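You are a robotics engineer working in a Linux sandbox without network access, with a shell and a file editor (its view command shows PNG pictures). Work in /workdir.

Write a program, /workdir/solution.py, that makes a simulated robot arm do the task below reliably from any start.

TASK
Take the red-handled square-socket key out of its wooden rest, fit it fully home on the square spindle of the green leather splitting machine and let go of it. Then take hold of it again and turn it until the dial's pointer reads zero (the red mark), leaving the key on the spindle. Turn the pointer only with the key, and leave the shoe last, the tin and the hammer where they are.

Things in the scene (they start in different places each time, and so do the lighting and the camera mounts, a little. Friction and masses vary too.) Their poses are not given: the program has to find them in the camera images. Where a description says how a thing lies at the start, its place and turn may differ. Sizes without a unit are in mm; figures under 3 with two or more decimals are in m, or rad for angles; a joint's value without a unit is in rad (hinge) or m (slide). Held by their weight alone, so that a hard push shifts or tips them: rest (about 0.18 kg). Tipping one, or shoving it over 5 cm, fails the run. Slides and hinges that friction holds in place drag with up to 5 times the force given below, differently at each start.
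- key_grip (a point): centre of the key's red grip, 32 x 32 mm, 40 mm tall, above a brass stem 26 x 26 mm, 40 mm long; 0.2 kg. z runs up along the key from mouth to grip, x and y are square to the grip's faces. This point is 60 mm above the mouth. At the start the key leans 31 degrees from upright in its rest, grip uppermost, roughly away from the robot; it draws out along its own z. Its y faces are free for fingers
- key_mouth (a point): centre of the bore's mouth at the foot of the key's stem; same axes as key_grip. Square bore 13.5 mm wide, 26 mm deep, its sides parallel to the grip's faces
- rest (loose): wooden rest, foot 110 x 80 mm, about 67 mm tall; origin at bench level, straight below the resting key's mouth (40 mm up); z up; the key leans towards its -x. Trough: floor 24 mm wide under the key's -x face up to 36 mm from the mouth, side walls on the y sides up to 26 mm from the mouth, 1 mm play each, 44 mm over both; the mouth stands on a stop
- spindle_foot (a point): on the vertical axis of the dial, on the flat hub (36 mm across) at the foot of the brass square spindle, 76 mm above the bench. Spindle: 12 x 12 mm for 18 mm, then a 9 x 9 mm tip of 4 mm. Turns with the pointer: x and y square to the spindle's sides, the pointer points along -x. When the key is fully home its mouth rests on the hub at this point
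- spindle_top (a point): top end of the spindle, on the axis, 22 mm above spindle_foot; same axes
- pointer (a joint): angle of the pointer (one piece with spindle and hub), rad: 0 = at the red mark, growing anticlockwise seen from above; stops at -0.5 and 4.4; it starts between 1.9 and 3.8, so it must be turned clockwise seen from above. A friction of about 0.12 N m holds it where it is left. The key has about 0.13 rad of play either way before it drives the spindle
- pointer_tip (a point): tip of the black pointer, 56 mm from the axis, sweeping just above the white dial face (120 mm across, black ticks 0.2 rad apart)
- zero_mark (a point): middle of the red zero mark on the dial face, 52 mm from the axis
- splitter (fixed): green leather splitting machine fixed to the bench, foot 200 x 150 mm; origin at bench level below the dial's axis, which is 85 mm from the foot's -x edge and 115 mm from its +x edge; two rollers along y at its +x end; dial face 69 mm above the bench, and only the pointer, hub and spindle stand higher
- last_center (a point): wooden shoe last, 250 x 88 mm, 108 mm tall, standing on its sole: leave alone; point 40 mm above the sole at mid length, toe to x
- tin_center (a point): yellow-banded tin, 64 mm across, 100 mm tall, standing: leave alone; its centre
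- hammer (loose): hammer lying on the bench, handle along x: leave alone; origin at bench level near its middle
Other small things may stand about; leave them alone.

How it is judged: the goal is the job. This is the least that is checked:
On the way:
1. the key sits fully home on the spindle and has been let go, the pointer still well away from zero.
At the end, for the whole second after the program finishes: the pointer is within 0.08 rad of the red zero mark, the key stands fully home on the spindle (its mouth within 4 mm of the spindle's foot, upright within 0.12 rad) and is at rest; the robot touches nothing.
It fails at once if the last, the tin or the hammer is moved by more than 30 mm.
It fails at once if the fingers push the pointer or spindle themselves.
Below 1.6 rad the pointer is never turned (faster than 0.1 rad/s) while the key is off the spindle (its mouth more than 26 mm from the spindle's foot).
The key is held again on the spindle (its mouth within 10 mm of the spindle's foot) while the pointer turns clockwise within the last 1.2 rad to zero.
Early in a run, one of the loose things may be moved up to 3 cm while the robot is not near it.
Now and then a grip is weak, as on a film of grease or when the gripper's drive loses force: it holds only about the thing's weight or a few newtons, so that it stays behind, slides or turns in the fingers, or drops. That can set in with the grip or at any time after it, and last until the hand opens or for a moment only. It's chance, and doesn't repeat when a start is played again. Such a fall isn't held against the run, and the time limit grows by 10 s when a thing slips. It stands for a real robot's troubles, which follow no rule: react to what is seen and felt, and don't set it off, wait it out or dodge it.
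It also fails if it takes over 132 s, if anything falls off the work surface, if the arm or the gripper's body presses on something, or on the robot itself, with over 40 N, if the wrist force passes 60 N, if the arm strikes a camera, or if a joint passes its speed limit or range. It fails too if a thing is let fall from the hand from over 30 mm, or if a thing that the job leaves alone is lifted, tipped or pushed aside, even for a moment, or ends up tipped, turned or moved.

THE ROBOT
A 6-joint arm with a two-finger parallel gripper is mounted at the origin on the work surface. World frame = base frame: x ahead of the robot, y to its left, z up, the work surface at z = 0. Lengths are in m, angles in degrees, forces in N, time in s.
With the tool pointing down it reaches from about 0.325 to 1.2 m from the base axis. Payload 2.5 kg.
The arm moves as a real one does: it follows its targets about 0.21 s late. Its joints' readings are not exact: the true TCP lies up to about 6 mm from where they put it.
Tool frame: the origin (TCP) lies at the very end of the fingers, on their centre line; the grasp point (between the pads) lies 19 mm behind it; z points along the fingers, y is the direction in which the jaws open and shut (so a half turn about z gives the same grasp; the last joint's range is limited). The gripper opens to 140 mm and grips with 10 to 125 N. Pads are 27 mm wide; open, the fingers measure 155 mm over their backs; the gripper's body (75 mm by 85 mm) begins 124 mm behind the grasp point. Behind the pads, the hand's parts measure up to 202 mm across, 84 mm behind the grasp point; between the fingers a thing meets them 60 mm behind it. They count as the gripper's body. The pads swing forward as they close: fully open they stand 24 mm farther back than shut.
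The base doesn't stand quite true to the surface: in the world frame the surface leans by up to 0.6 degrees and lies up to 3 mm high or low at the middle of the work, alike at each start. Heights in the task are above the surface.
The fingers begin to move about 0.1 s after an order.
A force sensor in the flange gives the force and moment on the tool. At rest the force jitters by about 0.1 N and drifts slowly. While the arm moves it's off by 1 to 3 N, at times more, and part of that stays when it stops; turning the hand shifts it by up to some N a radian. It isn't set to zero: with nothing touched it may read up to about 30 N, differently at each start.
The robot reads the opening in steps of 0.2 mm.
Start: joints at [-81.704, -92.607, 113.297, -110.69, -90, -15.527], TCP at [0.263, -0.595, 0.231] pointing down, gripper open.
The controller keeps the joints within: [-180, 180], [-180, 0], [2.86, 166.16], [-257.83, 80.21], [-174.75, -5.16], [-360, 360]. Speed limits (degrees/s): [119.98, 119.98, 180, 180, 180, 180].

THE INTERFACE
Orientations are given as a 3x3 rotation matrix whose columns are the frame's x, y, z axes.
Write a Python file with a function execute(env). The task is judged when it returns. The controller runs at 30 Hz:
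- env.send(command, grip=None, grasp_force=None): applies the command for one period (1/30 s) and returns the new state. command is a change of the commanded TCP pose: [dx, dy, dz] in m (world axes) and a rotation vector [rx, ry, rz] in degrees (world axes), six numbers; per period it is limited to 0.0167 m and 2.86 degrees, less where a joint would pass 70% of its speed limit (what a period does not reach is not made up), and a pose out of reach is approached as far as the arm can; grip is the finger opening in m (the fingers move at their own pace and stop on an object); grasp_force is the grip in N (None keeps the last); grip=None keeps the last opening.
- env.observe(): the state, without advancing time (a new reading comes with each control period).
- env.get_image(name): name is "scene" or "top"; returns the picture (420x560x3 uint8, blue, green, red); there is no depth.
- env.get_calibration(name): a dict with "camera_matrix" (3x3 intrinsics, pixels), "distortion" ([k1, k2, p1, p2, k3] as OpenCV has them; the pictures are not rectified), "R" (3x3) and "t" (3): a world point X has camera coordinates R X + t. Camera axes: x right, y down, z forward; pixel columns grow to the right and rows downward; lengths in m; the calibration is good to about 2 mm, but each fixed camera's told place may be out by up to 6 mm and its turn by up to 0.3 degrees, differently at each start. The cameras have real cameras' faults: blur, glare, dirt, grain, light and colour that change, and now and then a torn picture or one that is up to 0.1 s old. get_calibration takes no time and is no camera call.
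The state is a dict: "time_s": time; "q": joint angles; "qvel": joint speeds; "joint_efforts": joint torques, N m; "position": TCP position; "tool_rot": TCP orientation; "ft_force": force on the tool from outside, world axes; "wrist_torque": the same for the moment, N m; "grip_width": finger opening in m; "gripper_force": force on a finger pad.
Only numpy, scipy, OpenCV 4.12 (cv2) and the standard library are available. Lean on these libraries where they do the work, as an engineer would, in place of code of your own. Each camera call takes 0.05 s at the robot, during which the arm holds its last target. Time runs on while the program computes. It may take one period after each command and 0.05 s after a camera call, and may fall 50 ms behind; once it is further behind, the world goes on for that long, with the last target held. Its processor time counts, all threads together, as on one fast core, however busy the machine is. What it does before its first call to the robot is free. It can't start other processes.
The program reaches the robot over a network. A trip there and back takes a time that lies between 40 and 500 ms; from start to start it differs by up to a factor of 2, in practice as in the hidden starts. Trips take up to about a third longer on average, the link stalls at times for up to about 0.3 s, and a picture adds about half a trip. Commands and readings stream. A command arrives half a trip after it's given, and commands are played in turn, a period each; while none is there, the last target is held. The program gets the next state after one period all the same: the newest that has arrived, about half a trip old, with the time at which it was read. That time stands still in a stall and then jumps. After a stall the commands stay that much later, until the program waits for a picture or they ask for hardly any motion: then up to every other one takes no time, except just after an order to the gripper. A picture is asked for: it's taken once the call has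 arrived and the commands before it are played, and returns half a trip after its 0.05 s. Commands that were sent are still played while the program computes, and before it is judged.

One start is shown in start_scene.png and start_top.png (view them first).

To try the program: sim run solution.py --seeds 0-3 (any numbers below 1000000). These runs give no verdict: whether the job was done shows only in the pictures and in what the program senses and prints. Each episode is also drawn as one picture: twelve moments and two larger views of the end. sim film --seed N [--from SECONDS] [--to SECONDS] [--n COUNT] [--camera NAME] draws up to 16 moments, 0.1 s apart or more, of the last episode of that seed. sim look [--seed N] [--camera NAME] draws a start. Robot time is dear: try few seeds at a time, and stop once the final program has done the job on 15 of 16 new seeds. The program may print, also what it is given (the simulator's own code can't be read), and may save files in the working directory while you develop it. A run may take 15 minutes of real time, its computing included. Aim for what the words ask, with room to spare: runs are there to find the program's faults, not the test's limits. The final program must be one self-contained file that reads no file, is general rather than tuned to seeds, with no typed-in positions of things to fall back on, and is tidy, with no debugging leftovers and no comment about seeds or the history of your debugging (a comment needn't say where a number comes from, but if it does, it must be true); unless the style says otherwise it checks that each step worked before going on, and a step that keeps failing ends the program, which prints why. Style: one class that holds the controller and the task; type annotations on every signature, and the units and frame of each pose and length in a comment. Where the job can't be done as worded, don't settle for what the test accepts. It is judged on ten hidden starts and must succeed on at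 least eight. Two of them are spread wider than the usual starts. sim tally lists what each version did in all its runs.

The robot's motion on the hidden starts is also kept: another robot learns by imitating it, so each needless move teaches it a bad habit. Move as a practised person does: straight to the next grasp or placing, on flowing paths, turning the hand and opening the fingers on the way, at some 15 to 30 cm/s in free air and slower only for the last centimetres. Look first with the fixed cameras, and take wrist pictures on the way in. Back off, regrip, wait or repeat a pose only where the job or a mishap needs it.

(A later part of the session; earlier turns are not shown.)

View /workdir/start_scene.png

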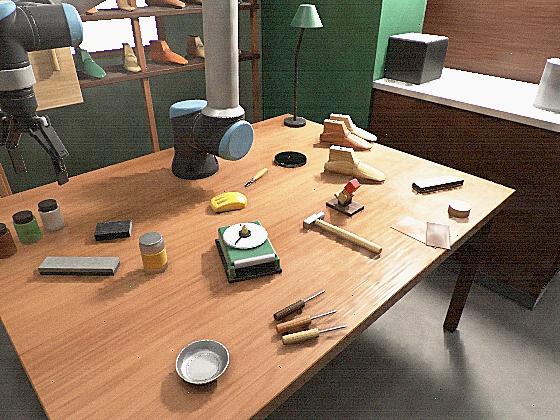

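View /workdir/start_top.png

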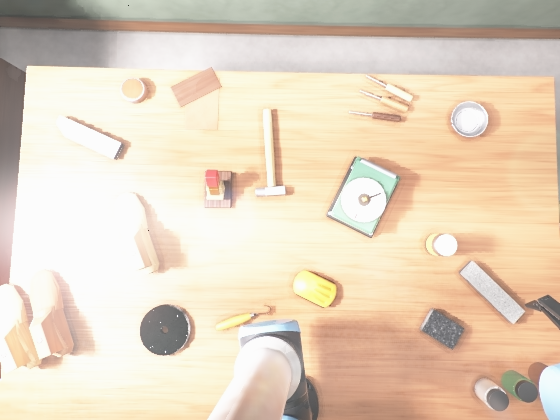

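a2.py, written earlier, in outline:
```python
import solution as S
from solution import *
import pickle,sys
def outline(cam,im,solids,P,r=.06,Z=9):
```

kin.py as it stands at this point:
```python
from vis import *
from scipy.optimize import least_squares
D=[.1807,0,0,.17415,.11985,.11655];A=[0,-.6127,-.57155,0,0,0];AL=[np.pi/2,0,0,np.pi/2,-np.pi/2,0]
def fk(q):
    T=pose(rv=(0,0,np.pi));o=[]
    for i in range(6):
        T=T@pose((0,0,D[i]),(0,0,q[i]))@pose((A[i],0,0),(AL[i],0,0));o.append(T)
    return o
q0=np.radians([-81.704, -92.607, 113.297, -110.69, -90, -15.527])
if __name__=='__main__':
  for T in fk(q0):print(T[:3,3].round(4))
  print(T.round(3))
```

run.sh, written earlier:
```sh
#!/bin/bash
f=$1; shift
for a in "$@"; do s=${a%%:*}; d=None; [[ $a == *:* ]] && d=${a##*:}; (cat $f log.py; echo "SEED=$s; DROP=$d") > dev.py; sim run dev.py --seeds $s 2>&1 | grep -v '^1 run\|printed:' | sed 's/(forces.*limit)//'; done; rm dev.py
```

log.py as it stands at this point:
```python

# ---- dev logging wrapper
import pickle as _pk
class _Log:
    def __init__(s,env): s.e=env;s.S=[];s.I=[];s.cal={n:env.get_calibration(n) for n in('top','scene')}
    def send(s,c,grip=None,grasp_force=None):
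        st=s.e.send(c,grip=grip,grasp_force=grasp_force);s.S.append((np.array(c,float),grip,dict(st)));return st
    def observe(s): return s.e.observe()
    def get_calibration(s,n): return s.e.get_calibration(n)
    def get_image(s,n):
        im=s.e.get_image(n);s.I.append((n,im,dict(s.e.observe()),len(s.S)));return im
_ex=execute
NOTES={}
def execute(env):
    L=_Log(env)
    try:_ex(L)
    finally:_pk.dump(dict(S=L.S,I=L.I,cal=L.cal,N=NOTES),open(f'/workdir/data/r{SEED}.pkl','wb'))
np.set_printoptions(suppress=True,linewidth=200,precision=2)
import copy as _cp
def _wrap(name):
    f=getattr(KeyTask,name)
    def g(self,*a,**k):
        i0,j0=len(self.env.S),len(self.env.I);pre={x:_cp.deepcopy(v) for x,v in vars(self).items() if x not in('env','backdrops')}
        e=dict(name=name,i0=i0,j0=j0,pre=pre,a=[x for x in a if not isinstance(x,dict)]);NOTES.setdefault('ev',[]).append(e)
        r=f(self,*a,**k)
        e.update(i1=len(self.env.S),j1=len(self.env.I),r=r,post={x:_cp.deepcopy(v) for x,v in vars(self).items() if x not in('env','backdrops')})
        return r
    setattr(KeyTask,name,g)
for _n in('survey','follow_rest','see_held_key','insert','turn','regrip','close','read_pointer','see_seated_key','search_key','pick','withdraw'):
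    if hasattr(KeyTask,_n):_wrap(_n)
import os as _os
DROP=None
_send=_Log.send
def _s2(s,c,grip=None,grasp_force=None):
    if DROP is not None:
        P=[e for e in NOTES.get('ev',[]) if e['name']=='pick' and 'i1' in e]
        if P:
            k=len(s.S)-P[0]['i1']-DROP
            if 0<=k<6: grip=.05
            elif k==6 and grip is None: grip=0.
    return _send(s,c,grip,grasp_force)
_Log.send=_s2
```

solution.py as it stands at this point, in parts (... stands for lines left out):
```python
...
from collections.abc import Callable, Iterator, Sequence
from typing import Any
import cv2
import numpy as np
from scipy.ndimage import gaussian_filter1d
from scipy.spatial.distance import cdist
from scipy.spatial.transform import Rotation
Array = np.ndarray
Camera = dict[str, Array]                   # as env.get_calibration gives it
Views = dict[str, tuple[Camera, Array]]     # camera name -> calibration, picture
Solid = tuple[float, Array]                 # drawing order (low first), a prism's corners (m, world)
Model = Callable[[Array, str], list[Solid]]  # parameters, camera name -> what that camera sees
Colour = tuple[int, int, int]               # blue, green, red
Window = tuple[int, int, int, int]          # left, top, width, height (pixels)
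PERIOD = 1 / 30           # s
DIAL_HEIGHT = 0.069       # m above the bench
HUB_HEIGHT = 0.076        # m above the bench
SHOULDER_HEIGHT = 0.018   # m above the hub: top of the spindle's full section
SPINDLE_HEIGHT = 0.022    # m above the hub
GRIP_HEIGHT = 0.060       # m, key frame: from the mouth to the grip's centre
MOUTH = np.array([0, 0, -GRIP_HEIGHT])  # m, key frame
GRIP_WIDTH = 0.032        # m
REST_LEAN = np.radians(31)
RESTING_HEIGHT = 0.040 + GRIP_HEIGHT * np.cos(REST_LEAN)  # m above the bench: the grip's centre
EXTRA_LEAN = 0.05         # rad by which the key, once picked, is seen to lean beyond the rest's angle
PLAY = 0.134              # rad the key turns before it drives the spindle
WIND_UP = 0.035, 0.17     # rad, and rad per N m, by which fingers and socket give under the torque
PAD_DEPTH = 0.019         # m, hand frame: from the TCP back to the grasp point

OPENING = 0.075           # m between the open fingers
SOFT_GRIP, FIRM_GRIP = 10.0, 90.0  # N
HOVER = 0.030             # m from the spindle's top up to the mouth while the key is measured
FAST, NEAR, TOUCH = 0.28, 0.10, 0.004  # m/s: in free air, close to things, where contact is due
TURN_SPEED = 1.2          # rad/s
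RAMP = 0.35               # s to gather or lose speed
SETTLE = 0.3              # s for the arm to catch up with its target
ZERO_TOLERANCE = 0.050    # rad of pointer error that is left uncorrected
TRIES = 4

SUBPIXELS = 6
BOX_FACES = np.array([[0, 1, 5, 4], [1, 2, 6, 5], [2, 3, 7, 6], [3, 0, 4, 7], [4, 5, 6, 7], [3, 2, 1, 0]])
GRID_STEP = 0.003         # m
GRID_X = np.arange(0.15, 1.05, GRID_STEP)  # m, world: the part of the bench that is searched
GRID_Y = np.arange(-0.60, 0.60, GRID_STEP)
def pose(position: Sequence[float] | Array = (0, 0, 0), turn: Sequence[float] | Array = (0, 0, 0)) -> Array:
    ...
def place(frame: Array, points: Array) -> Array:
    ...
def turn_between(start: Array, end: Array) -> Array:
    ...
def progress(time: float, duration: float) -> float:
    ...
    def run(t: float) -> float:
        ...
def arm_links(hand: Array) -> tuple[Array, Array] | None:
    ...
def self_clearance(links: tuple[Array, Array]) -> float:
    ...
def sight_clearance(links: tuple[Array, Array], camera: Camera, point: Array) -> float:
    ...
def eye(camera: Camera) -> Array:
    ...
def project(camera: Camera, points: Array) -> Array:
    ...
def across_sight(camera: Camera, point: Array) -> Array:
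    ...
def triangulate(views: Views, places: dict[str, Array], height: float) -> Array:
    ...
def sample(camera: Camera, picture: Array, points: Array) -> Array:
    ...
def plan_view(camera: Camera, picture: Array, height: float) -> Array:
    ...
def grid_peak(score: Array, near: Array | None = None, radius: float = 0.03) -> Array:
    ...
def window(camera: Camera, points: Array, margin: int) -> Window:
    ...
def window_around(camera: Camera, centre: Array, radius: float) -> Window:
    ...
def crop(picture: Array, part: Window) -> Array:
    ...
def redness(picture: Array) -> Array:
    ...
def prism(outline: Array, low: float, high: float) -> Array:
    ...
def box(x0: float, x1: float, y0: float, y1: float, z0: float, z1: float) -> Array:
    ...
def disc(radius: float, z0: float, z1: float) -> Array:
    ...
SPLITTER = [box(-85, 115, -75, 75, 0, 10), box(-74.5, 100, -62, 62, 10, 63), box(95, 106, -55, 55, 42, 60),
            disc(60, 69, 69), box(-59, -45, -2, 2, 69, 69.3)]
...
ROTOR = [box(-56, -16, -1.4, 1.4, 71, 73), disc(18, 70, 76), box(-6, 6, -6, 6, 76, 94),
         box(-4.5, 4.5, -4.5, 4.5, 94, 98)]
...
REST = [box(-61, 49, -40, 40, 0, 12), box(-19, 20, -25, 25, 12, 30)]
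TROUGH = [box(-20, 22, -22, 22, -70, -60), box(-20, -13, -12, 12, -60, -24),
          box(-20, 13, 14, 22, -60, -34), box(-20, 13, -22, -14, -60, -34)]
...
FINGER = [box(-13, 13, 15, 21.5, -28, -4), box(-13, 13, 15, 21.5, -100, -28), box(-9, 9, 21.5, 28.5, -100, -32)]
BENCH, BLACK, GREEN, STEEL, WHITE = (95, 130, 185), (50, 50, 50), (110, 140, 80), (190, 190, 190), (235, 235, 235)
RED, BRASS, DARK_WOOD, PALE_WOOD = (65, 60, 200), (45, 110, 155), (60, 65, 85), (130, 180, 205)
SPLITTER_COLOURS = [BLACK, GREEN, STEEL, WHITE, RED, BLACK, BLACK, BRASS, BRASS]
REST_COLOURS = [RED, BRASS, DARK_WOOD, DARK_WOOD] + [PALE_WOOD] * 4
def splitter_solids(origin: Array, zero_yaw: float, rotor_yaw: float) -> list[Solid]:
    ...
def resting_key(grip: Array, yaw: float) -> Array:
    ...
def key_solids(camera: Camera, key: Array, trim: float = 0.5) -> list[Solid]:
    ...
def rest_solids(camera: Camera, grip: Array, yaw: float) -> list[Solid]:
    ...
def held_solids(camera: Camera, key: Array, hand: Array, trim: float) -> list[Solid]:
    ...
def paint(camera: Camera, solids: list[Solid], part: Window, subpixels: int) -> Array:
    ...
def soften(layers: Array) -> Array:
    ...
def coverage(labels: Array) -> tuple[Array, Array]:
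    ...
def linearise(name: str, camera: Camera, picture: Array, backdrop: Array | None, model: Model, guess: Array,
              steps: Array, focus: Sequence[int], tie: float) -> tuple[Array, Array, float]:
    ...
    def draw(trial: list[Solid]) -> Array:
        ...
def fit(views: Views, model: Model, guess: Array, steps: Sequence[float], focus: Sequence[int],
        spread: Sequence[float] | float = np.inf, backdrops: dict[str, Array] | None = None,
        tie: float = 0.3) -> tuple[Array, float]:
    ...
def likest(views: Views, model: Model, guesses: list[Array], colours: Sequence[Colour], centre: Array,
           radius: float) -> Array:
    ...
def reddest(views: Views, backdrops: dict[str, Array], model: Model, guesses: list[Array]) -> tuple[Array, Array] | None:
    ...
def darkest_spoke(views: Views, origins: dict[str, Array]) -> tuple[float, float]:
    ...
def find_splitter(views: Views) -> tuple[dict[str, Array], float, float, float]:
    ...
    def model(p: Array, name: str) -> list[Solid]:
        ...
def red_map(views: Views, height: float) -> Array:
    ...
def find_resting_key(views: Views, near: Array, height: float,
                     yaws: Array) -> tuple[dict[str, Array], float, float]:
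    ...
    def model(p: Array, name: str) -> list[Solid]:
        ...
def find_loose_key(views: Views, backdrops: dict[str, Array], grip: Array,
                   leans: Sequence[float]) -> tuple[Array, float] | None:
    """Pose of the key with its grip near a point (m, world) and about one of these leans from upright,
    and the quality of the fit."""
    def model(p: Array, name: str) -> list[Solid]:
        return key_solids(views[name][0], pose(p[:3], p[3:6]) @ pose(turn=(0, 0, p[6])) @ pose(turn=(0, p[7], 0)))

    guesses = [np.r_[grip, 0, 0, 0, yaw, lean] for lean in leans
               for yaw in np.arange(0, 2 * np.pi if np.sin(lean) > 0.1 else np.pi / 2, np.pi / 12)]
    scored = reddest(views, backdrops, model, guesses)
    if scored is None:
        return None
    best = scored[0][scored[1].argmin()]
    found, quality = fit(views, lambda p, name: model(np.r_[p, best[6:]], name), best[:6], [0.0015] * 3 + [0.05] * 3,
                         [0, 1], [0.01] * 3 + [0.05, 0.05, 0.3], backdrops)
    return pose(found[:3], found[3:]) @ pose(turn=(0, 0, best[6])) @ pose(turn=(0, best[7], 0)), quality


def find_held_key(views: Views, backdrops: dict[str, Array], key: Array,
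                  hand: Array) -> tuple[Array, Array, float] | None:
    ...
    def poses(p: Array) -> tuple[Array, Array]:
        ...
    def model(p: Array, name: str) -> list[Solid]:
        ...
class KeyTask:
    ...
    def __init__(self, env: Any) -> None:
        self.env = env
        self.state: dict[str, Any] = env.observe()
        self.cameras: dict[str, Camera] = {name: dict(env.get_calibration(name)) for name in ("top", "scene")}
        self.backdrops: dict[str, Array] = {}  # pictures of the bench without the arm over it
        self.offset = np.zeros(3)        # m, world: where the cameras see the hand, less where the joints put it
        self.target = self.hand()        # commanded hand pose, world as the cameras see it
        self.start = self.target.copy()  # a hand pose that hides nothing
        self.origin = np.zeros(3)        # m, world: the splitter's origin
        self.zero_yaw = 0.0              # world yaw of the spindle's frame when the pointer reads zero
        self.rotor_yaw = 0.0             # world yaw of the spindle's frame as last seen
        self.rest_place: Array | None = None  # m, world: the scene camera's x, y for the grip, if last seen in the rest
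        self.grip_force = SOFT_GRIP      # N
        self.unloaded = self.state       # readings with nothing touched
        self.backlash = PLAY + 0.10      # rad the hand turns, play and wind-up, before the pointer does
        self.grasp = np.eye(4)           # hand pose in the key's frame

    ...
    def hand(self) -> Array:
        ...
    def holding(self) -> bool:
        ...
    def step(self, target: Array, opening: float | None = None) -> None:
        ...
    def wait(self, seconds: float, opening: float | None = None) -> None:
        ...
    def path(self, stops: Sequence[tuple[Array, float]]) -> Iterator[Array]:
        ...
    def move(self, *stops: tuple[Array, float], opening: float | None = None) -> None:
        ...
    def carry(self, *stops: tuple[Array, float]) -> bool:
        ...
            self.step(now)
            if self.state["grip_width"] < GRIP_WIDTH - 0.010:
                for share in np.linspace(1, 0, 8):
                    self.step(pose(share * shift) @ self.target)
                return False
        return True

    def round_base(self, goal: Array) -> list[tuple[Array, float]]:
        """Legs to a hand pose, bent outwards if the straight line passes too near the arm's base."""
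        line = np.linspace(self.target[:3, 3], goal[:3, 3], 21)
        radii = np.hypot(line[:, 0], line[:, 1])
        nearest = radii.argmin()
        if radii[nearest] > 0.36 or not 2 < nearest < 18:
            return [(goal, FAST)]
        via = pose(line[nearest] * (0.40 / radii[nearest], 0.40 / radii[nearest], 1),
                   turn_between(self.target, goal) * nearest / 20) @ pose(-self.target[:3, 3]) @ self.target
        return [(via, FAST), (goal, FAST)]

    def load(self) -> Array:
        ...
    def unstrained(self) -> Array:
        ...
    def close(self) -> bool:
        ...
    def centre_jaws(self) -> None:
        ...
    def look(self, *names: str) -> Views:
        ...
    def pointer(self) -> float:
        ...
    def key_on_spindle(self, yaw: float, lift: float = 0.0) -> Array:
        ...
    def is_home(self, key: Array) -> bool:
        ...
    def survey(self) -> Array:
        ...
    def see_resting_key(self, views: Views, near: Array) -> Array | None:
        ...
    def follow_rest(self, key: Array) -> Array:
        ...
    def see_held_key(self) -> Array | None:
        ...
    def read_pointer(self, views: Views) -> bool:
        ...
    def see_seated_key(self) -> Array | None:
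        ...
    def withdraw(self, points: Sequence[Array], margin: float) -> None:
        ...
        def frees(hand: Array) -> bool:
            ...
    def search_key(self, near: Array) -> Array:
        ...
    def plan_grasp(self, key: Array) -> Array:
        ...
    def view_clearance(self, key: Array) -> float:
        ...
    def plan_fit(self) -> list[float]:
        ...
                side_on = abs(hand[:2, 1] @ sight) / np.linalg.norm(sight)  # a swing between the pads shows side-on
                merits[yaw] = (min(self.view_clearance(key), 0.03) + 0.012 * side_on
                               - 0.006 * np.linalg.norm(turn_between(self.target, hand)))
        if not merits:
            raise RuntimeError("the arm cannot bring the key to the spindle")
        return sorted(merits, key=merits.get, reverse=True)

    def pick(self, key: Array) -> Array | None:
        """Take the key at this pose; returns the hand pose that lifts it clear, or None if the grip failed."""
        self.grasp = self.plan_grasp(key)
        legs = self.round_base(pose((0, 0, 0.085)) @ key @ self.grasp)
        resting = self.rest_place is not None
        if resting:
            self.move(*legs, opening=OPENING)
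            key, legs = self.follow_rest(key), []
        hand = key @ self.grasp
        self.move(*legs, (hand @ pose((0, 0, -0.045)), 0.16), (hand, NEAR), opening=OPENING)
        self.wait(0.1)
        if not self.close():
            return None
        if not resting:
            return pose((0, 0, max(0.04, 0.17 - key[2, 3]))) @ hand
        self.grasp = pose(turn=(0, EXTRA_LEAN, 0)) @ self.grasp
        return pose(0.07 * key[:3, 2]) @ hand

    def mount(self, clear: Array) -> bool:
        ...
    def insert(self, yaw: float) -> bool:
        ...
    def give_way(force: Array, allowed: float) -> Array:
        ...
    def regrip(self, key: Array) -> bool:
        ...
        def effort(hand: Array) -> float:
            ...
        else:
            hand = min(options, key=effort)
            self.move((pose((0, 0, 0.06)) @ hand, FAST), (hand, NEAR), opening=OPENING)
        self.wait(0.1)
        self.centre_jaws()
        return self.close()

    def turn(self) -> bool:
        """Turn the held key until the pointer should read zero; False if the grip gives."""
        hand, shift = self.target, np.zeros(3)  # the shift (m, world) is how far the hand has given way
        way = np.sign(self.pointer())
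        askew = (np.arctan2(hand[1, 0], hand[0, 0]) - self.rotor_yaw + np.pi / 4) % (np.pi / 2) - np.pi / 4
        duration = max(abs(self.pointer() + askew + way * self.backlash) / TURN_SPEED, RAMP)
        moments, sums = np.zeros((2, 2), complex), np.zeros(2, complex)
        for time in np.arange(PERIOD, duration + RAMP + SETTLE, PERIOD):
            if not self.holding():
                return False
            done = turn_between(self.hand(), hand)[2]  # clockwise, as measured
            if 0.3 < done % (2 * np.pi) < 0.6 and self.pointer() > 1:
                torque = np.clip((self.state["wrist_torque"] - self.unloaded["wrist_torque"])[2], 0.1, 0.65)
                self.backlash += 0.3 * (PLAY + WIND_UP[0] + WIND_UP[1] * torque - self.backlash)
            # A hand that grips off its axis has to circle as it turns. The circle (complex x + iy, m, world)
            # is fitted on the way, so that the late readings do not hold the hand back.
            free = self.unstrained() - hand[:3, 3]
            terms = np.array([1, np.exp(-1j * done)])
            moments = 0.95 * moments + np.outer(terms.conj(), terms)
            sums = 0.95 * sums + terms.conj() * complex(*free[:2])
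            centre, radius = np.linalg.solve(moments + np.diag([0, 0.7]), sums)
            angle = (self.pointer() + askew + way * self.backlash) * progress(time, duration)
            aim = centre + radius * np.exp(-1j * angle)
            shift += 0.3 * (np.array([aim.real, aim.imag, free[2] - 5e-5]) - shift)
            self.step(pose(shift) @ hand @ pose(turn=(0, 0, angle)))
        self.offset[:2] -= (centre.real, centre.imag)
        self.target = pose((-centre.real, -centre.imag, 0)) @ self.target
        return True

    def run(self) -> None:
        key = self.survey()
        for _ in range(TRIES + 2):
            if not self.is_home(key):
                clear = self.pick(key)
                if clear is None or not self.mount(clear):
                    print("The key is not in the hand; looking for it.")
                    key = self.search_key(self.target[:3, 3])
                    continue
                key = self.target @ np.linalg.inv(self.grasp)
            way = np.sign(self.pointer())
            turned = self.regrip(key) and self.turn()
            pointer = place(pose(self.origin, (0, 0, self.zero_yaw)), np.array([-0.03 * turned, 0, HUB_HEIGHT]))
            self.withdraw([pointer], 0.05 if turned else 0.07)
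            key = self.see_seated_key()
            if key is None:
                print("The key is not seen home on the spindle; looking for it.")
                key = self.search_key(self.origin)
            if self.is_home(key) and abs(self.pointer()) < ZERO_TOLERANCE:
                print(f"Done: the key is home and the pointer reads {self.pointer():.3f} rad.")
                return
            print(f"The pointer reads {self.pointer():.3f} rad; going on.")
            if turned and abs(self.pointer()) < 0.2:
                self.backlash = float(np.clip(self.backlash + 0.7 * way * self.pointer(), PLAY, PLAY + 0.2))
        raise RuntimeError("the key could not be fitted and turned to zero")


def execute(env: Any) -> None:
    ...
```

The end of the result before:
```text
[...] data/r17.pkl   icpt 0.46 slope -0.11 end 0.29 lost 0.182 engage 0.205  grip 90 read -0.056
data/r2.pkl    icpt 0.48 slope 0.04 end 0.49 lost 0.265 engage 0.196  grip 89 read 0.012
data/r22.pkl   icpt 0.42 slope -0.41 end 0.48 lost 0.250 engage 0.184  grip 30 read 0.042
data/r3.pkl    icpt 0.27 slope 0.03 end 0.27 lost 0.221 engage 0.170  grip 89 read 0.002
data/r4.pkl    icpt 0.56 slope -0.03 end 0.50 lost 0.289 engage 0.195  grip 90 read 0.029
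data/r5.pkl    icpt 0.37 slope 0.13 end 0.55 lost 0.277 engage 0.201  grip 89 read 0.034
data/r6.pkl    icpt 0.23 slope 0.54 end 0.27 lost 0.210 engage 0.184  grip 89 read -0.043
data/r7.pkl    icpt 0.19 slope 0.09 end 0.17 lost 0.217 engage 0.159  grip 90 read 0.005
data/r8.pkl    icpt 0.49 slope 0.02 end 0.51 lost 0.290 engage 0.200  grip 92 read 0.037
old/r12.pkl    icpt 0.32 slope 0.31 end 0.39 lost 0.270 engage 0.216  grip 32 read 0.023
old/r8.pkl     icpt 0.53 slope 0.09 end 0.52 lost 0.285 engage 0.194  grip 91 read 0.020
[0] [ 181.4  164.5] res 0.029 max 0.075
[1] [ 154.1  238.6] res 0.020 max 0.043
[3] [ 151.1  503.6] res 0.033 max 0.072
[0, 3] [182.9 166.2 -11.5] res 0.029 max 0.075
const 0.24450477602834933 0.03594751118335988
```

```bash
cd /workdir; python3 - <<'E'
s=open('solution.py').read()
def rep(a,b):
    global s
    assert a in s,a
    s=s.replace(a,b)
def cut(a,b,new):
    global s
    i=s.index(a);j=s.index(b,i);s=s[:i]+new+s[j:]
rep("WIND_UP = 0.035, 0.17 ","WIND_UP = 0.040, 0.19 ")
rep("ZERO_TOLERANCE = 0.050","ZERO_TOLERANCE = 0.055")
cut("    def turn(self)","        self.offset[:2] -= (centre.real",'''    def turn(self) -> bool:
        """Turn the held key until the pointer should read zero, ending clockwise; False if the grip gives."""
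        hand, shift = self.target, np.zeros(3)  # the shift (m, world) is how far the hand has given way
        askew = (np.arctan2(hand[1, 0], hand[0, 0]) - self.rotor_yaw + np.pi / 4) % (np.pi / 2) - np.pi / 4
        to_zero = self.pointer() + askew  # hand angles are clockwise from its first pose
        back = to_zero - self.backlash - 0.15 if self.pointer() < 0 else 0.0
        back_time = max(-back / TURN_SPEED, RAMP)
        begin = back_time + RAMP if back else 0.0
        duration = max((to_zero + self.backlash - back) / TURN_SPEED, RAMP)
        moments, sums = np.zeros((2, 2), complex), np.zeros(2, complex)
        torques: list[tuple[float, float]] = []  # angle, N m
        for time in np.arange(PERIOD, begin + duration + RAMP + SETTLE, PERIOD):
            if not self.holding():
                return False
            done = turn_between(self.hand(), hand)[2]
            if 0.33 < done < 0.9 and self.pointer() > 1:
                torques.append((done, self.state["wrist_torque"][2] - self.unloaded["wrist_torque"][2]))
            elif len(torques) > 5 and np.ptp(np.array(torques)[:, 0]) > 0.2:
                friction = np.polyfit(*np.transpose(torques), 1)[1]  # the slope is the sensor's drift
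                self.backlash += 0.2 * (PLAY + WIND_UP[0] + WIND_UP[1] * np.clip(friction, 0.1, 0.6) - self.backlash)
            # A hand that grips off its axis has to circle as it turns. The circle (complex x + iy, m, world)
            # is fitted on the way, so that the late readings do not hold the hand back.
            free = self.unstrained() - hand[:3, 3]
            terms = np.array([1, np.exp(-1j * done)])
            moments = 0.95 * moments + np.outer(terms.conj(), terms)
            sums = 0.95 * sums + terms.conj() * complex(*free[:2])
            centre, radius = np.linalg.solve(moments + np.diag([0, 0.7]), sums)
            angle = back * progress(time, back_time) + (to_zero + self.backlash - back) * progress(time - begin, duration)
            aim = centre + radius * np.exp(-1j * angle)
            shift += 0.3 * (np.array([aim.real, aim.imag, free[2] - 5e-5]) - shift)
            self.step(pose(shift) @ hand @ pose(turn=(0, 0, angle)))
''')
rep("            way = np.sign(self.pointer())\n","")
rep("0.7 * way * self.pointer(), PLAY,","0.8 * self.pointer(), PLAY,")
cut("    def pick(self","    def mount",'''    def pick_from_rest(self, key: Array) -> Array | None:
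        """Take the key, last seen at this pose; returns the hand pose that draws it out, or None if the grip failed."""
        self.grasp = self.plan_grasp(key)
        self.move(*self.round_base(pose((0, 0, 0.085)) @ key @ self.grasp), opening=OPENING)
        key = self.follow_rest(key)
        hand = key @ self.grasp
        self.move((hand @ pose((0, 0, -0.045)), 0.16), (hand, NEAR))
        self.wait(0.1)
        self.grasp = pose(turn=(0, EXTRA_LEAN, 0)) @ self.grasp
        return pose(0.07 * key[:3, 2]) @ hand if self.close() else None

    def pick_up(self, key: Array) -> Array | None:
        """Take the fallen key at this pose; returns the hand pose that lifts it clear, or None if the grip failed."""
        self.grasp = pose((0, 0, -0.012 * self.blocked)) @ self.plan_grasp(key)
        hand = key @ self.grasp
        ready = hand @ pose((0, 0, -0.040))
        self.move(*self.round_base(pose((0, 0, 0.07)) @ ready), (ready, NEAR), opening=NARROW_OPENING)
        self.wait(2 * SETTLE)
        self.blocked = not self.creep(0.040)
        if self.blocked:
            self.move((ready, NEAR))
            return None
        return pose((0, 0, max(0.04, 0.17 - key[2, 3]))) @ hand if self.close() else None

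''')
rep("    def round_base",'''    def creep(self, distance: float) -> bool:
        """Advance along the fingers by a distance (m), never far ahead of the readings; False on touching anything."""
        first, free = self.target, self.state["ft_force"]
        for _ in range(round(15 / PERIOD)):
            if np.linalg.norm(self.state["ft_force"] - free) > 7:
                break
            gone = (self.hand()[:3, 3] - first[:3, 3]) @ first[:3, 2]
            if gone > distance - 0.0015:
                return True
            self.step(first @ pose((0, 0, min(distance, gone + 0.0025))))
        return False

    def round_base''')
rep("clear = self.pick(key)","clear = self.pick_up(key) if self.rest_place is None else self.pick_from_rest(key)")
rep("SOFT_GRIP, FIRM_GRIP =","NARROW_OPENING = 0.055    # m, for a fallen key that may lie close to other things\nSOFT_GRIP, FIRM_GRIP =")
rep("        self.grasp = np.eye(4) ","        self.blocked = False             # the fingers met something beside the fallen key's grip\n        self.grasp = np.eye(4) ")
open('solution.py','w').write(s)
E
sed -i "s/'pick','withdraw'/'pick_from_rest','pick_up','withdraw'/; s/e\['name'\]=='pick' /e['name']=='pick_from_rest' /" log.py
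./run.sh solution.py 19:28 100 101 102 103 104 105 106 107; python3 a2.py 100 101 102 103 104 105 106 107
```

```text
seed 19: ran (70.17 s, 4.31 s of it while the program computed)
  peaks : {'wrist_N': 22.58, 'joint_speed': 0.59}
    The key is not in the hand; looking for it.
    The key is not in the hand; looking for it.
    The key is not in the hand; looking for it.
    The key is not in the hand; looking for it.
    The key is not in the hand; looking for it.
    The key is not in the hand; looking for it.
    Stopped: the key could not be fitted and turned to zero.
seed 19 drawn, picture: /workdir/pics/film_35_19.png
seed 100: ran (28.77 s, 1.14 s of it while the program computed)
  peaks : {'wrist_N': 28.33, 'joint_speed': 0.4}
    Done: the key is home and the pointer reads -0.011 rad.
seed 100 drawn, picture: /workdir/pics/film_36_100.png
seed 101: ran (33.85 s, 1.21 s of it while the program computed)
  peaks : {'wrist_N': 16.55, 'joint_speed': 0.38}
    Done: the key is home and the pointer reads 0.036 rad.
seed 101 drawn, picture: /workdir/pics/film_37_101.png
seed 102: ran (30.84 s, 1.19 s of it while the program computed)
  peaks : {'wrist_N': 26.97, 'joint_speed': 0.41}
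    Done: the key is home and the pointer reads -0.010 rad.
seed 102 drawn, picture: /workdir/pics/film_38_102.png
seed 103: ran (28.71 s, 1.25 s of it while the program computed)
  peaks : {'wrist_N': 18.24, 'joint_speed': 0.48}
    Done: the key is home and the pointer reads -0.004 rad.
seed 103 drawn, picture: /workdir/pics/film_39_103.png
seed 104: ran (28.86 s, 1.42 s of it while the program computed)
  peaks : {'wrist_N': 20.39, 'joint_speed': 0.58}
    Done: the key is home and the pointer reads 0.037 rad.
seed 104 drawn, picture: /workdir/pics/film_40_104.png
seed 105: ran (36.94 s, 1.46 s of it while the program computed)
  peaks : {'wrist_N': 28.72, 'joint_speed': 0.42}
    Done: the key is home and the pointer reads -0.030 rad.
seed 105 drawn, picture: /workdir/pics/film_41_105.png
seed 106: ran (30.52 s, 1.4 s of it while the program computed)
  peaks : {'wrist_N': 21.95, 'joint_speed': 0.57}
    Done: the key is home and the pointer reads 0.009 rad.
seed 106 drawn, picture: /workdir/pics/film_42_106.png
seed 107: ran (31.04 s, 1.32 s of it while the program computed)
  peaks : {'wrist_N': 17.94, 'joint_speed': 0.62}
    Done: the key is home and the pointer reads -0.016 rad.
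seed 107 drawn, picture: /workdir/pics/film_43_107.png
seed 100 origin [ 499.8  221.3    1.0]
 held: offset [ 4.6 -4.1  0.2] grasp d [-2.2 -0.0  3.7] pitch -0.003 npic 2 lean az -141
 insert True 7.2s first contact 19.4 hub 1.8 side(key xy) [-0.4  0.6] F [ 2.2 -0.4  1.1] hand side x +1
 turn: tool-frame circle -1.9 1.4 centre err [-0.4 -0.6]
seed 101 origin [ 612.8 -194.5   -0.2]
 held: offset [ 1.5 -2.1 -2.9] grasp d [-2.7 -0.0  0.9] pitch 0.021 npic 2 lean az -167
 insert True 10.6s first contact 16.5 hub -1.3 side(key xy) [ 1.2 -1.2] F [ 0.4  0.7 -0.4] hand side x +1
 turn: tool-frame circle -0.7 0.8 centre err [ 0.4  0.5]
seed 102 origin [ 619.9  141.1    1.4]
 held: offset [ 3.4  0.9 -0.2] grasp d [-2.5  0.0  4.7] pitch -0.027 npic 2 lean az -141
 insert True 9.4s first contact 18.5 hub 1.1 side(key xy) [-1.2 -1.0] F [ 3.5  0.6  1.0] hand side x +1
seed 103 origin [ 491.5 -219.1   -1.6]
 held: offset [ 0.5 -1.1 -4.8] grasp d [-0.5  0.0 -2.4] pitch -0.017 npic 2 lean az -122
 insert True 6.5s first contact 0.2 hub 0.2 side(key xy) [ 0.0  0.0] F [ 0.0  0.4 -0.0] hand side x +1
 turn: tool-frame circle 1.2 -0.0 centre err [ 0.2 -0.0]
seed 104 origin [517.4 144.4  -1.1]
 held: offset [ 3.7  1.8 -1.1] grasp d [-1.4 -0.0  1.9] pitch 0.013 npic 2 lean az 92
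 insert True 6.9s first contact 0.7 hub 0.7 side(key xy) [ 0.0 -0.0] F [ 0.2  1.3  0.1] hand side x +1
 turn: tool-frame circle -1.3 0.8 centre err [-0.1  0.0]
seed 105 origin [ 537.5  254.4    1.7]
 held: offset [ 3.7  5.0  1.3] grasp d [-1.5  0.0  3.9] pitch 0.035 npic 2 lean az 147
 insert True 14.5s first contact 23.0 hub 1.6 side(key xy) [ 3.7  1.0] F [-4.9  2.2  1.7] hand side x +1
 turn: tool-frame circle -0.9 -0.4 centre err [-0.2 -0.2]
seed 106 origin [515.9 -99.6   0.9]
 held: offset [ 1.2 -4.9 -1.1] grasp d [-4.8  0.0  2.0] pitch 0.014 npic 2 lean az -119
 insert True 7.9s first contact 18.4 hub 0.6 side(key xy) [ 0.1  0.4] F [ 0.2  2.1  1.1] hand side x +1
 turn: tool-frame circle 1.1 0.3 centre err [ 0.3 -0.2]
seed 107 origin [561.2 285.0  -0.2]
 held: offset [ 6.3 -5.6 -4.4] grasp d [-0.7  0.0  2.6] pitch -0.001 npic 2 lean az 50
 insert True 9.6s first contact 17.1 hub -0.5 side(key xy) [ 0.0  1.9] F [-0.1 -0.4  0.3] hand side x +1
 turn: tool-frame circle -1.5 0.1 centre err [-0.2  0.4]
```

```bash
cd /workdir; python3 - <<'E'
from a2 import *
import glob
D=pickle.load(open('data/r19.pkl','rb'));o=[];P=D['N']['ev'][0]['post']
for e in D['N']['ev']:
    if e['name']=='search_key':
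        K=e['r'];print('key',K[:3,3]*1000,K[:3,2]*100,e['j1']-e['j0'])
        if len(o)<4:o+=[outline(P['cameras'][n],im,key_solids(P['cameras'][n],K),K[:3,3],.1) for n,im,*_ in D['I'][e['j1']-2:e['j1']]]
    if e['name']=='pick_up':
        S=[x[2] for x in D['S'][e['i0']:e['i1']]];i=np.argmin([x['position'][2] for x in S]);print('  blocked',e['post']['blocked'],S[i]['position']*1000,S[i]['ft_force']-S[0]['ft_force'],S[-1]['grip_width'],(e['a'][0]@e['post']['grasp'])[:3,3]*1000)
cv2.imwrite('z2.png',np.hstack(o))
for f in sorted(glob.glob('data/r*')):
    ev=pickle.load(open(f,'rb'))['N'].get('ev',[])
    for e in ev:
        if e['name']=='follow_rest' and (e['j1']-e['j0']>1 or not np.allclose(e['a'][0],e['r'])):print(f,'moved',(e['r']-e['a'][0])[:3,3]*1000,turn_between(e['a'][0],e['r'])*100,e['j1']-e['j0'])
    if ev and ev[0]['j1']>2:print(f,'survey pics',ev[0]['j1'])
o=[]
for i,s in enumerate(range(100,108)):
    a=cv2.imread(glob.glob(f'pics/film_*_{s}.png')[0]);o.append(cv2.resize(a[830:1000,170:440],None,fx=1.7,fy=1.7,interpolation=cv2.INTER_CUBIC))
cv2.imwrite('z.png',np.vstack([np.hstack(o[:4]),np.hstack(o[4:])]))
E
```

View /workdir/z2.png

View /workdir/z.png

```text
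key [631.7 -11.1  17.8] [ 74.2 -65.0  16.4] 2
  blocked True [637.8 -14.5  30.9] [-0.2 -0.6 21.7] 0.055056 [630.4 -10.3  14.6]
key [631.8 -11.2  17.7] [ 73.1 -66.3  16.3] 2
  blocked True [629.9  -7.4  31.0] [-0.8 -1.6 24.0] 0.055056 [621.7  -2.4  12.6]
key [632.0 -11.4  17.9] [ 73.7 -65.4  17.1] 2
  blocked True [629.8  -7.4  30.8] [-1.6 -1.9 22.4] 0.055056 [621.9  -2.7  12.6]
key [632.3 -13.3  15.6] [ 76.8 -58.8  25.4] 2
  blocked True [631.4  -8.4  32.0] [-1.8  0.4 22.1] 0.055056 [621.3  -5.8   8.1]
key [632.0 -12.0  17.5] [ 73.8 -64.9  18.4] 2
  blocked True [630.0  -7.9  30.9] [-1.5 -0.9 22.6] 0.055056 [621.8  -3.4  11.9]
key [632.0 -11.8  17.6] [ 74.1 -64.6  18.3] 2
```

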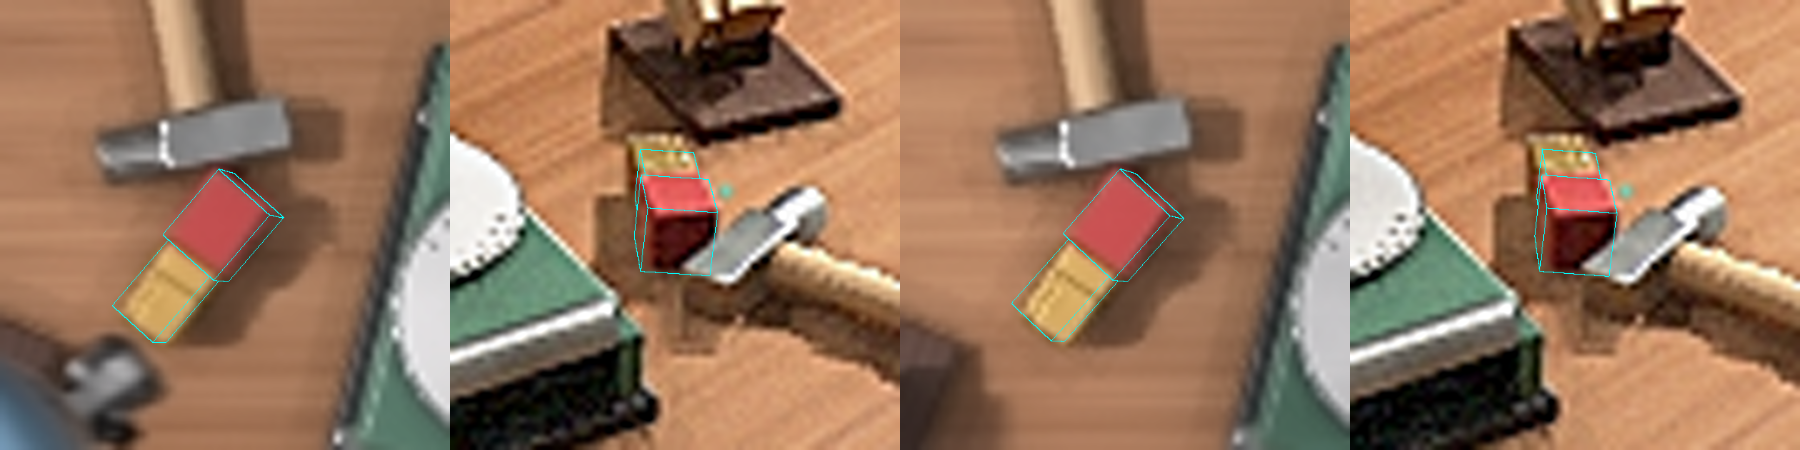

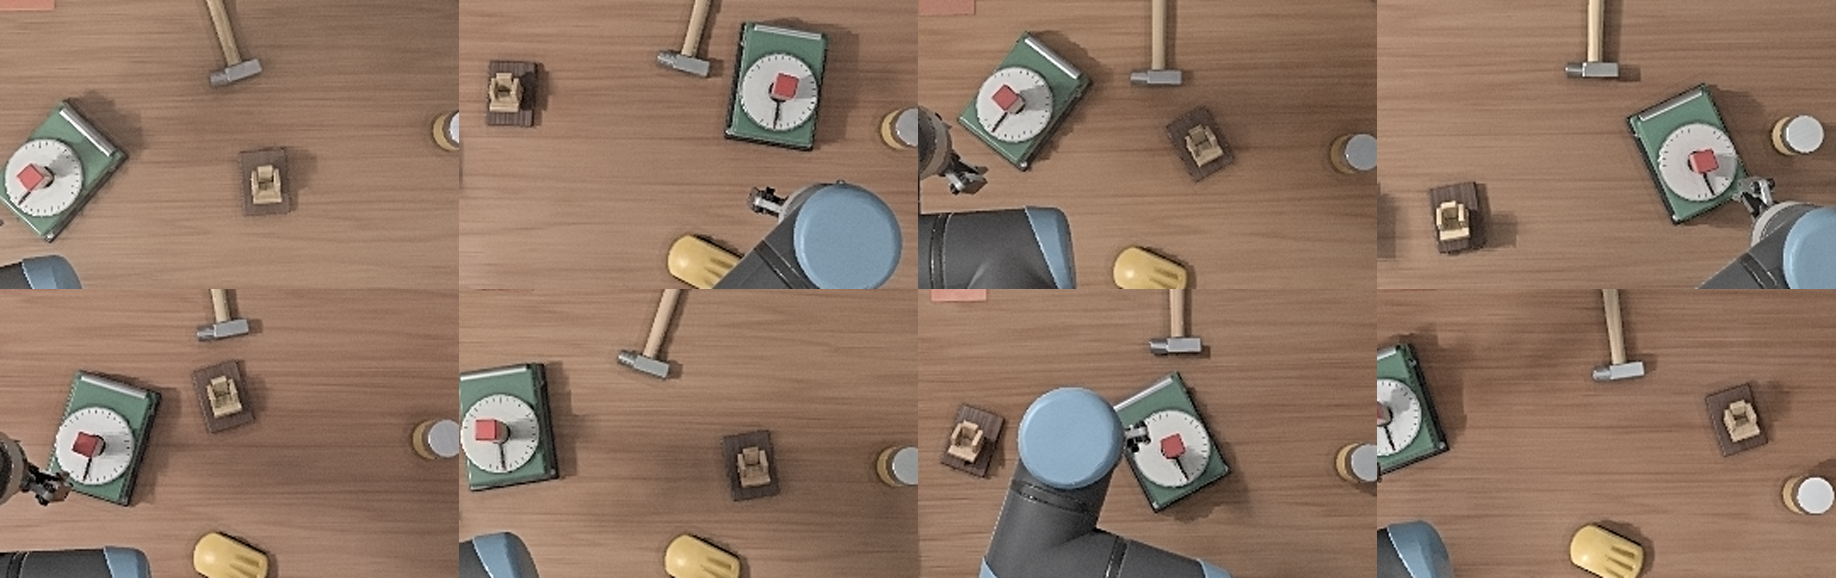

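```bash
cd /workdir; python3 - <<'E'
s=open('solution.py').read()
def rep(a,b):
    global s
    assert a in s,a
    s=s.replace(a,b)
rep("""        self.blocked = not self.creep(0.040)
        if self.blocked:
            self.move((ready, NEAR))
            return None
""","""        if not self.creep(0.040):
            self.move((ready, NEAR))
            if self.blocked:
                raise RuntimeError("the key has fallen where the fingers cannot get beside it")
            self.blocked = True
            return None
        self.blocked = False
""")
rep("[0.05, 0.05, 0.3], backdrops)","[0.03, 0.03, 0.3], backdrops, tie=5)")
open('solution.py','w').write(s)
E
cat > k2.py <<'E'
from solution import *
import kin,sys
np.set_printoptions(suppress=True,linewidth=200,precision=2)
TOOL=pose((0,0,.243),(0,0,-np.pi/2))
def FK(q):
    o=kin.fk(q);T=o[-1]@TOOL;F=[pose(turn=(0,0,np.pi))]+o[:-1]
    return T,np.array([np.r_[np.cross(f[:3,2],T[:3,3]-f[:3,3]),f[:3,2]] for f in F]).T
import pickle;CAL=pickle.load(open('data/p1.pkl','rb'))['cal']
class Env:
    def __init__(s):s.q=kin.q0.copy();s.T=FK(s.q)[0];s.log=[];s.w=.14;s.ph=''
    def get_calibration(s,n):return CAL[n]
    def observe(s):return dict(position=s.T[:3,3].copy(),tool_rot=s.T[:3,:3].copy(),q=np.degrees(s.q),grip_width=s.w,gripper_force=50*(s.w<.033),ft_force=np.zeros(3),wrist_torque=np.zeros(3))
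    def send(s,c,grip=None,grasp_force=None):
        if grip is not None:s.w=max(grip,.031)
        s.T[:3,3]+=c[:3];s.T[:3,:3]=pose(turn=np.radians(c[3:]))[:3,:3]@s.T[:3,:3];q0=s.q.copy()
        for _ in range(2):
            T,J=FK(s.q);s.q=s.q+np.linalg.solve(J,np.r_[s.T[:3,3]-T[:3,3],turn_between(T,s.T)])
        q=np.degrees(s.q);lo=np.array([-180,-180,2.86,-257.8,-174.7,-360]);hi=np.array([180,0,166.16,80.2,-5.2,360]);v=abs(q-np.degrees(q0))*30/[120,120,180,180,180,180];L=arm_links(s.T)
        s.log.append((s.ph,v.max(),v.argmax(),min((q-lo).min(),(hi-q).min()),-1 if L is None else self_clearance(L),max(np.linalg.norm(c[:3])/.0167,np.linalg.norm(c[3:])/2.86)));return s.observe()
rng=np.random.default_rng(int(sys.argv[1]));print(Env().T.round(2)[:3,:3].ravel()) if sys.argv[1]=='0' else 0
for it in range(35):
    while 1:
        o,k=rng.uniform((.36,-.36),(.72,.36),(2,2))
        if np.linalg.norm(o-k)>.19 and min(np.hypot(*o),np.hypot(*k))>.39:break
    e=Env();t=KeyTask(e);t.origin=np.r_[o,0];t.zero_yaw=rng.uniform(-.9,.9);t.rotor_yaw=t.zero_yaw+rng.uniform(1.9,3.8);key=resting_key(np.r_[k,.091],np.pi+rng.uniform(-.95,.95));t.follow_rest=lambda k:k;cl=None
    try:
        e.ph='pick';c=t.pick_from_rest(key);e.ph='carry';y=t.plan_fit()[0];hv=t.key_on_spindle(y,.052);cl=t.view_clearance(hv);t.carry((c,.12),(hv@t.grasp,FAST));t.move((t.key_on_spindle(y)@t.grasp,.05))
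        e.ph='regrip';t.regrip(t.key_on_spindle(y));e.ph='turn';t.turn();e.ph='withdraw';p0=t.target[:3,3]
        t.withdraw([place(pose(t.origin,(0,0,t.zero_yaw)),np.array([-.03,0,HUB_HEIGHT]))],.05);d=np.linalg.norm((t.target[:3,3]-p0)[:2])
    except RuntimeError as x:print('ERR',x,o,k);continue
    a=max(e.log,key=lambda r:r[1]);b=min(e.log,key=lambda r:r[3]);c=min(e.log,key=lambda r:r[4]);m=max(r[5] for r in e.log)
    if a[1]>.64 or b[3]<8 or c[4]<.02 or cl<.012 or m>1 or d>.25:print(o,k,'speed',a[0],'%.2f'%a[1],a[2],'| limit',b[0],'%.0f'%b[3],'| self',c[0],'%.3f'%c[4],'| view %.3f step %.2f away %.2f'%(cl,m,d))
E
cat > k3.py <<'E'
from a2 import *
import glob
rng=np.random.default_rng(0)
for f in sorted(glob.glob('data/r10*.pkl'))+['data/r22.pkl','data/r11.pkl','data/r8.pkl','data/r6.pkl']:
  D=pickle.load(open(f,'rb'));e=[e for e in D['N']['ev'] if e['name']=='follow_rest'][0];P=e['pre'];n,im,*_=D['I'][e['j0']];K=e['a'][0];y=np.arctan2(K[1,0],K[0,0]);a=rng.uniform(0,6.28)
  pl,yw,q=find_resting_key({n:(P['cameras'][n],pre(n,im))},P['rest_place']+.03*np.array([np.cos(a),np.sin(a)]),P['origin'][2]+RESTING_HEIGHT,y+rng.uniform(-.3,.3)+np.linspace(-.4,.4,7));print(f,(pl[n]-P['rest_place'])*1000,'%.2f %.2f'%(yw-y,q))
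E
export OMP_NUM_THREADS=1; for i in 0 1 2; do python3 k2.py $i > o$i & done; python3 k3.py; wait; cat o0 o1 o2
```

```text
data/r100.pkl [-0.3  0.3] -0.01 0.86
data/r101.pkl [ 0.3 -0.1] -0.04 0.73
data/r102.pkl [-0.0  0.2] -0.00 0.91
data/r103.pkl [ 0.1 -0.3] 0.01 0.92
data/r104.pkl [-0.4  0.1] -0.01 0.81
data/r105.pkl [ 0.5 -0.0] -0.00 0.92
data/r106.pkl [-0.2 -0.1] 0.01 0.83
data/r107.pkl [-0.1  0.3] -0.00 0.91
data/r22.pkl [ 0.2 -0.4] -0.02 0.83
data/r11.pkl [ 0.1  0.0] -0.01 0.93
data/r8.pkl [-0.0 -0.2] 0.01 0.88
data/r6.pkl [ 0.6 -0.2] 0.03 0.76
[ 0.4  -0.91  0.   -0.91 -0.4  -0.    0.   -0.   -1.  ]
[0.4  0.12] [0.59 0.08] speed carry 0.56 5 | limit withdraw -204 | self carry 0.166 | view 0.064 step 0.80 away 0.06
[0.41 0.16] [ 0.55 -0.14] speed carry 0.69 5 | limit withdraw -199 | self carry 0.145 | view 0.067 step 0.80 away 0.06
[0.67 0.35] [ 0.7  -0.25] speed regrip 0.42 5 | limit withdraw -166 | self carry 0.268 | view 0.049 step 0.80 away 0.14
[ 0.4  -0.15] [0.57 0.04] speed carry 0.66 5 | limit carry 13 | self carry 0.115 | view 0.056 step 0.80 away 0.18
[0.44 0.29] [ 0.37 -0.14] speed carry 0.70 5 | limit withdraw -159 | self carry 0.130 | view 0.044 step 0.80 away 0.06
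[0.37 0.24] [ 0.4  -0.04] speed carry 0.69 5 | limit pick 17 | self pick 0.132 | view 0.034 step 0.80 away 0.06
[0.37 0.21] [0.62 0.29] speed carry 0.74 5 | limit carry 13 | self carry 0.118 | view 0.026 step 0.80 away 0.06
```

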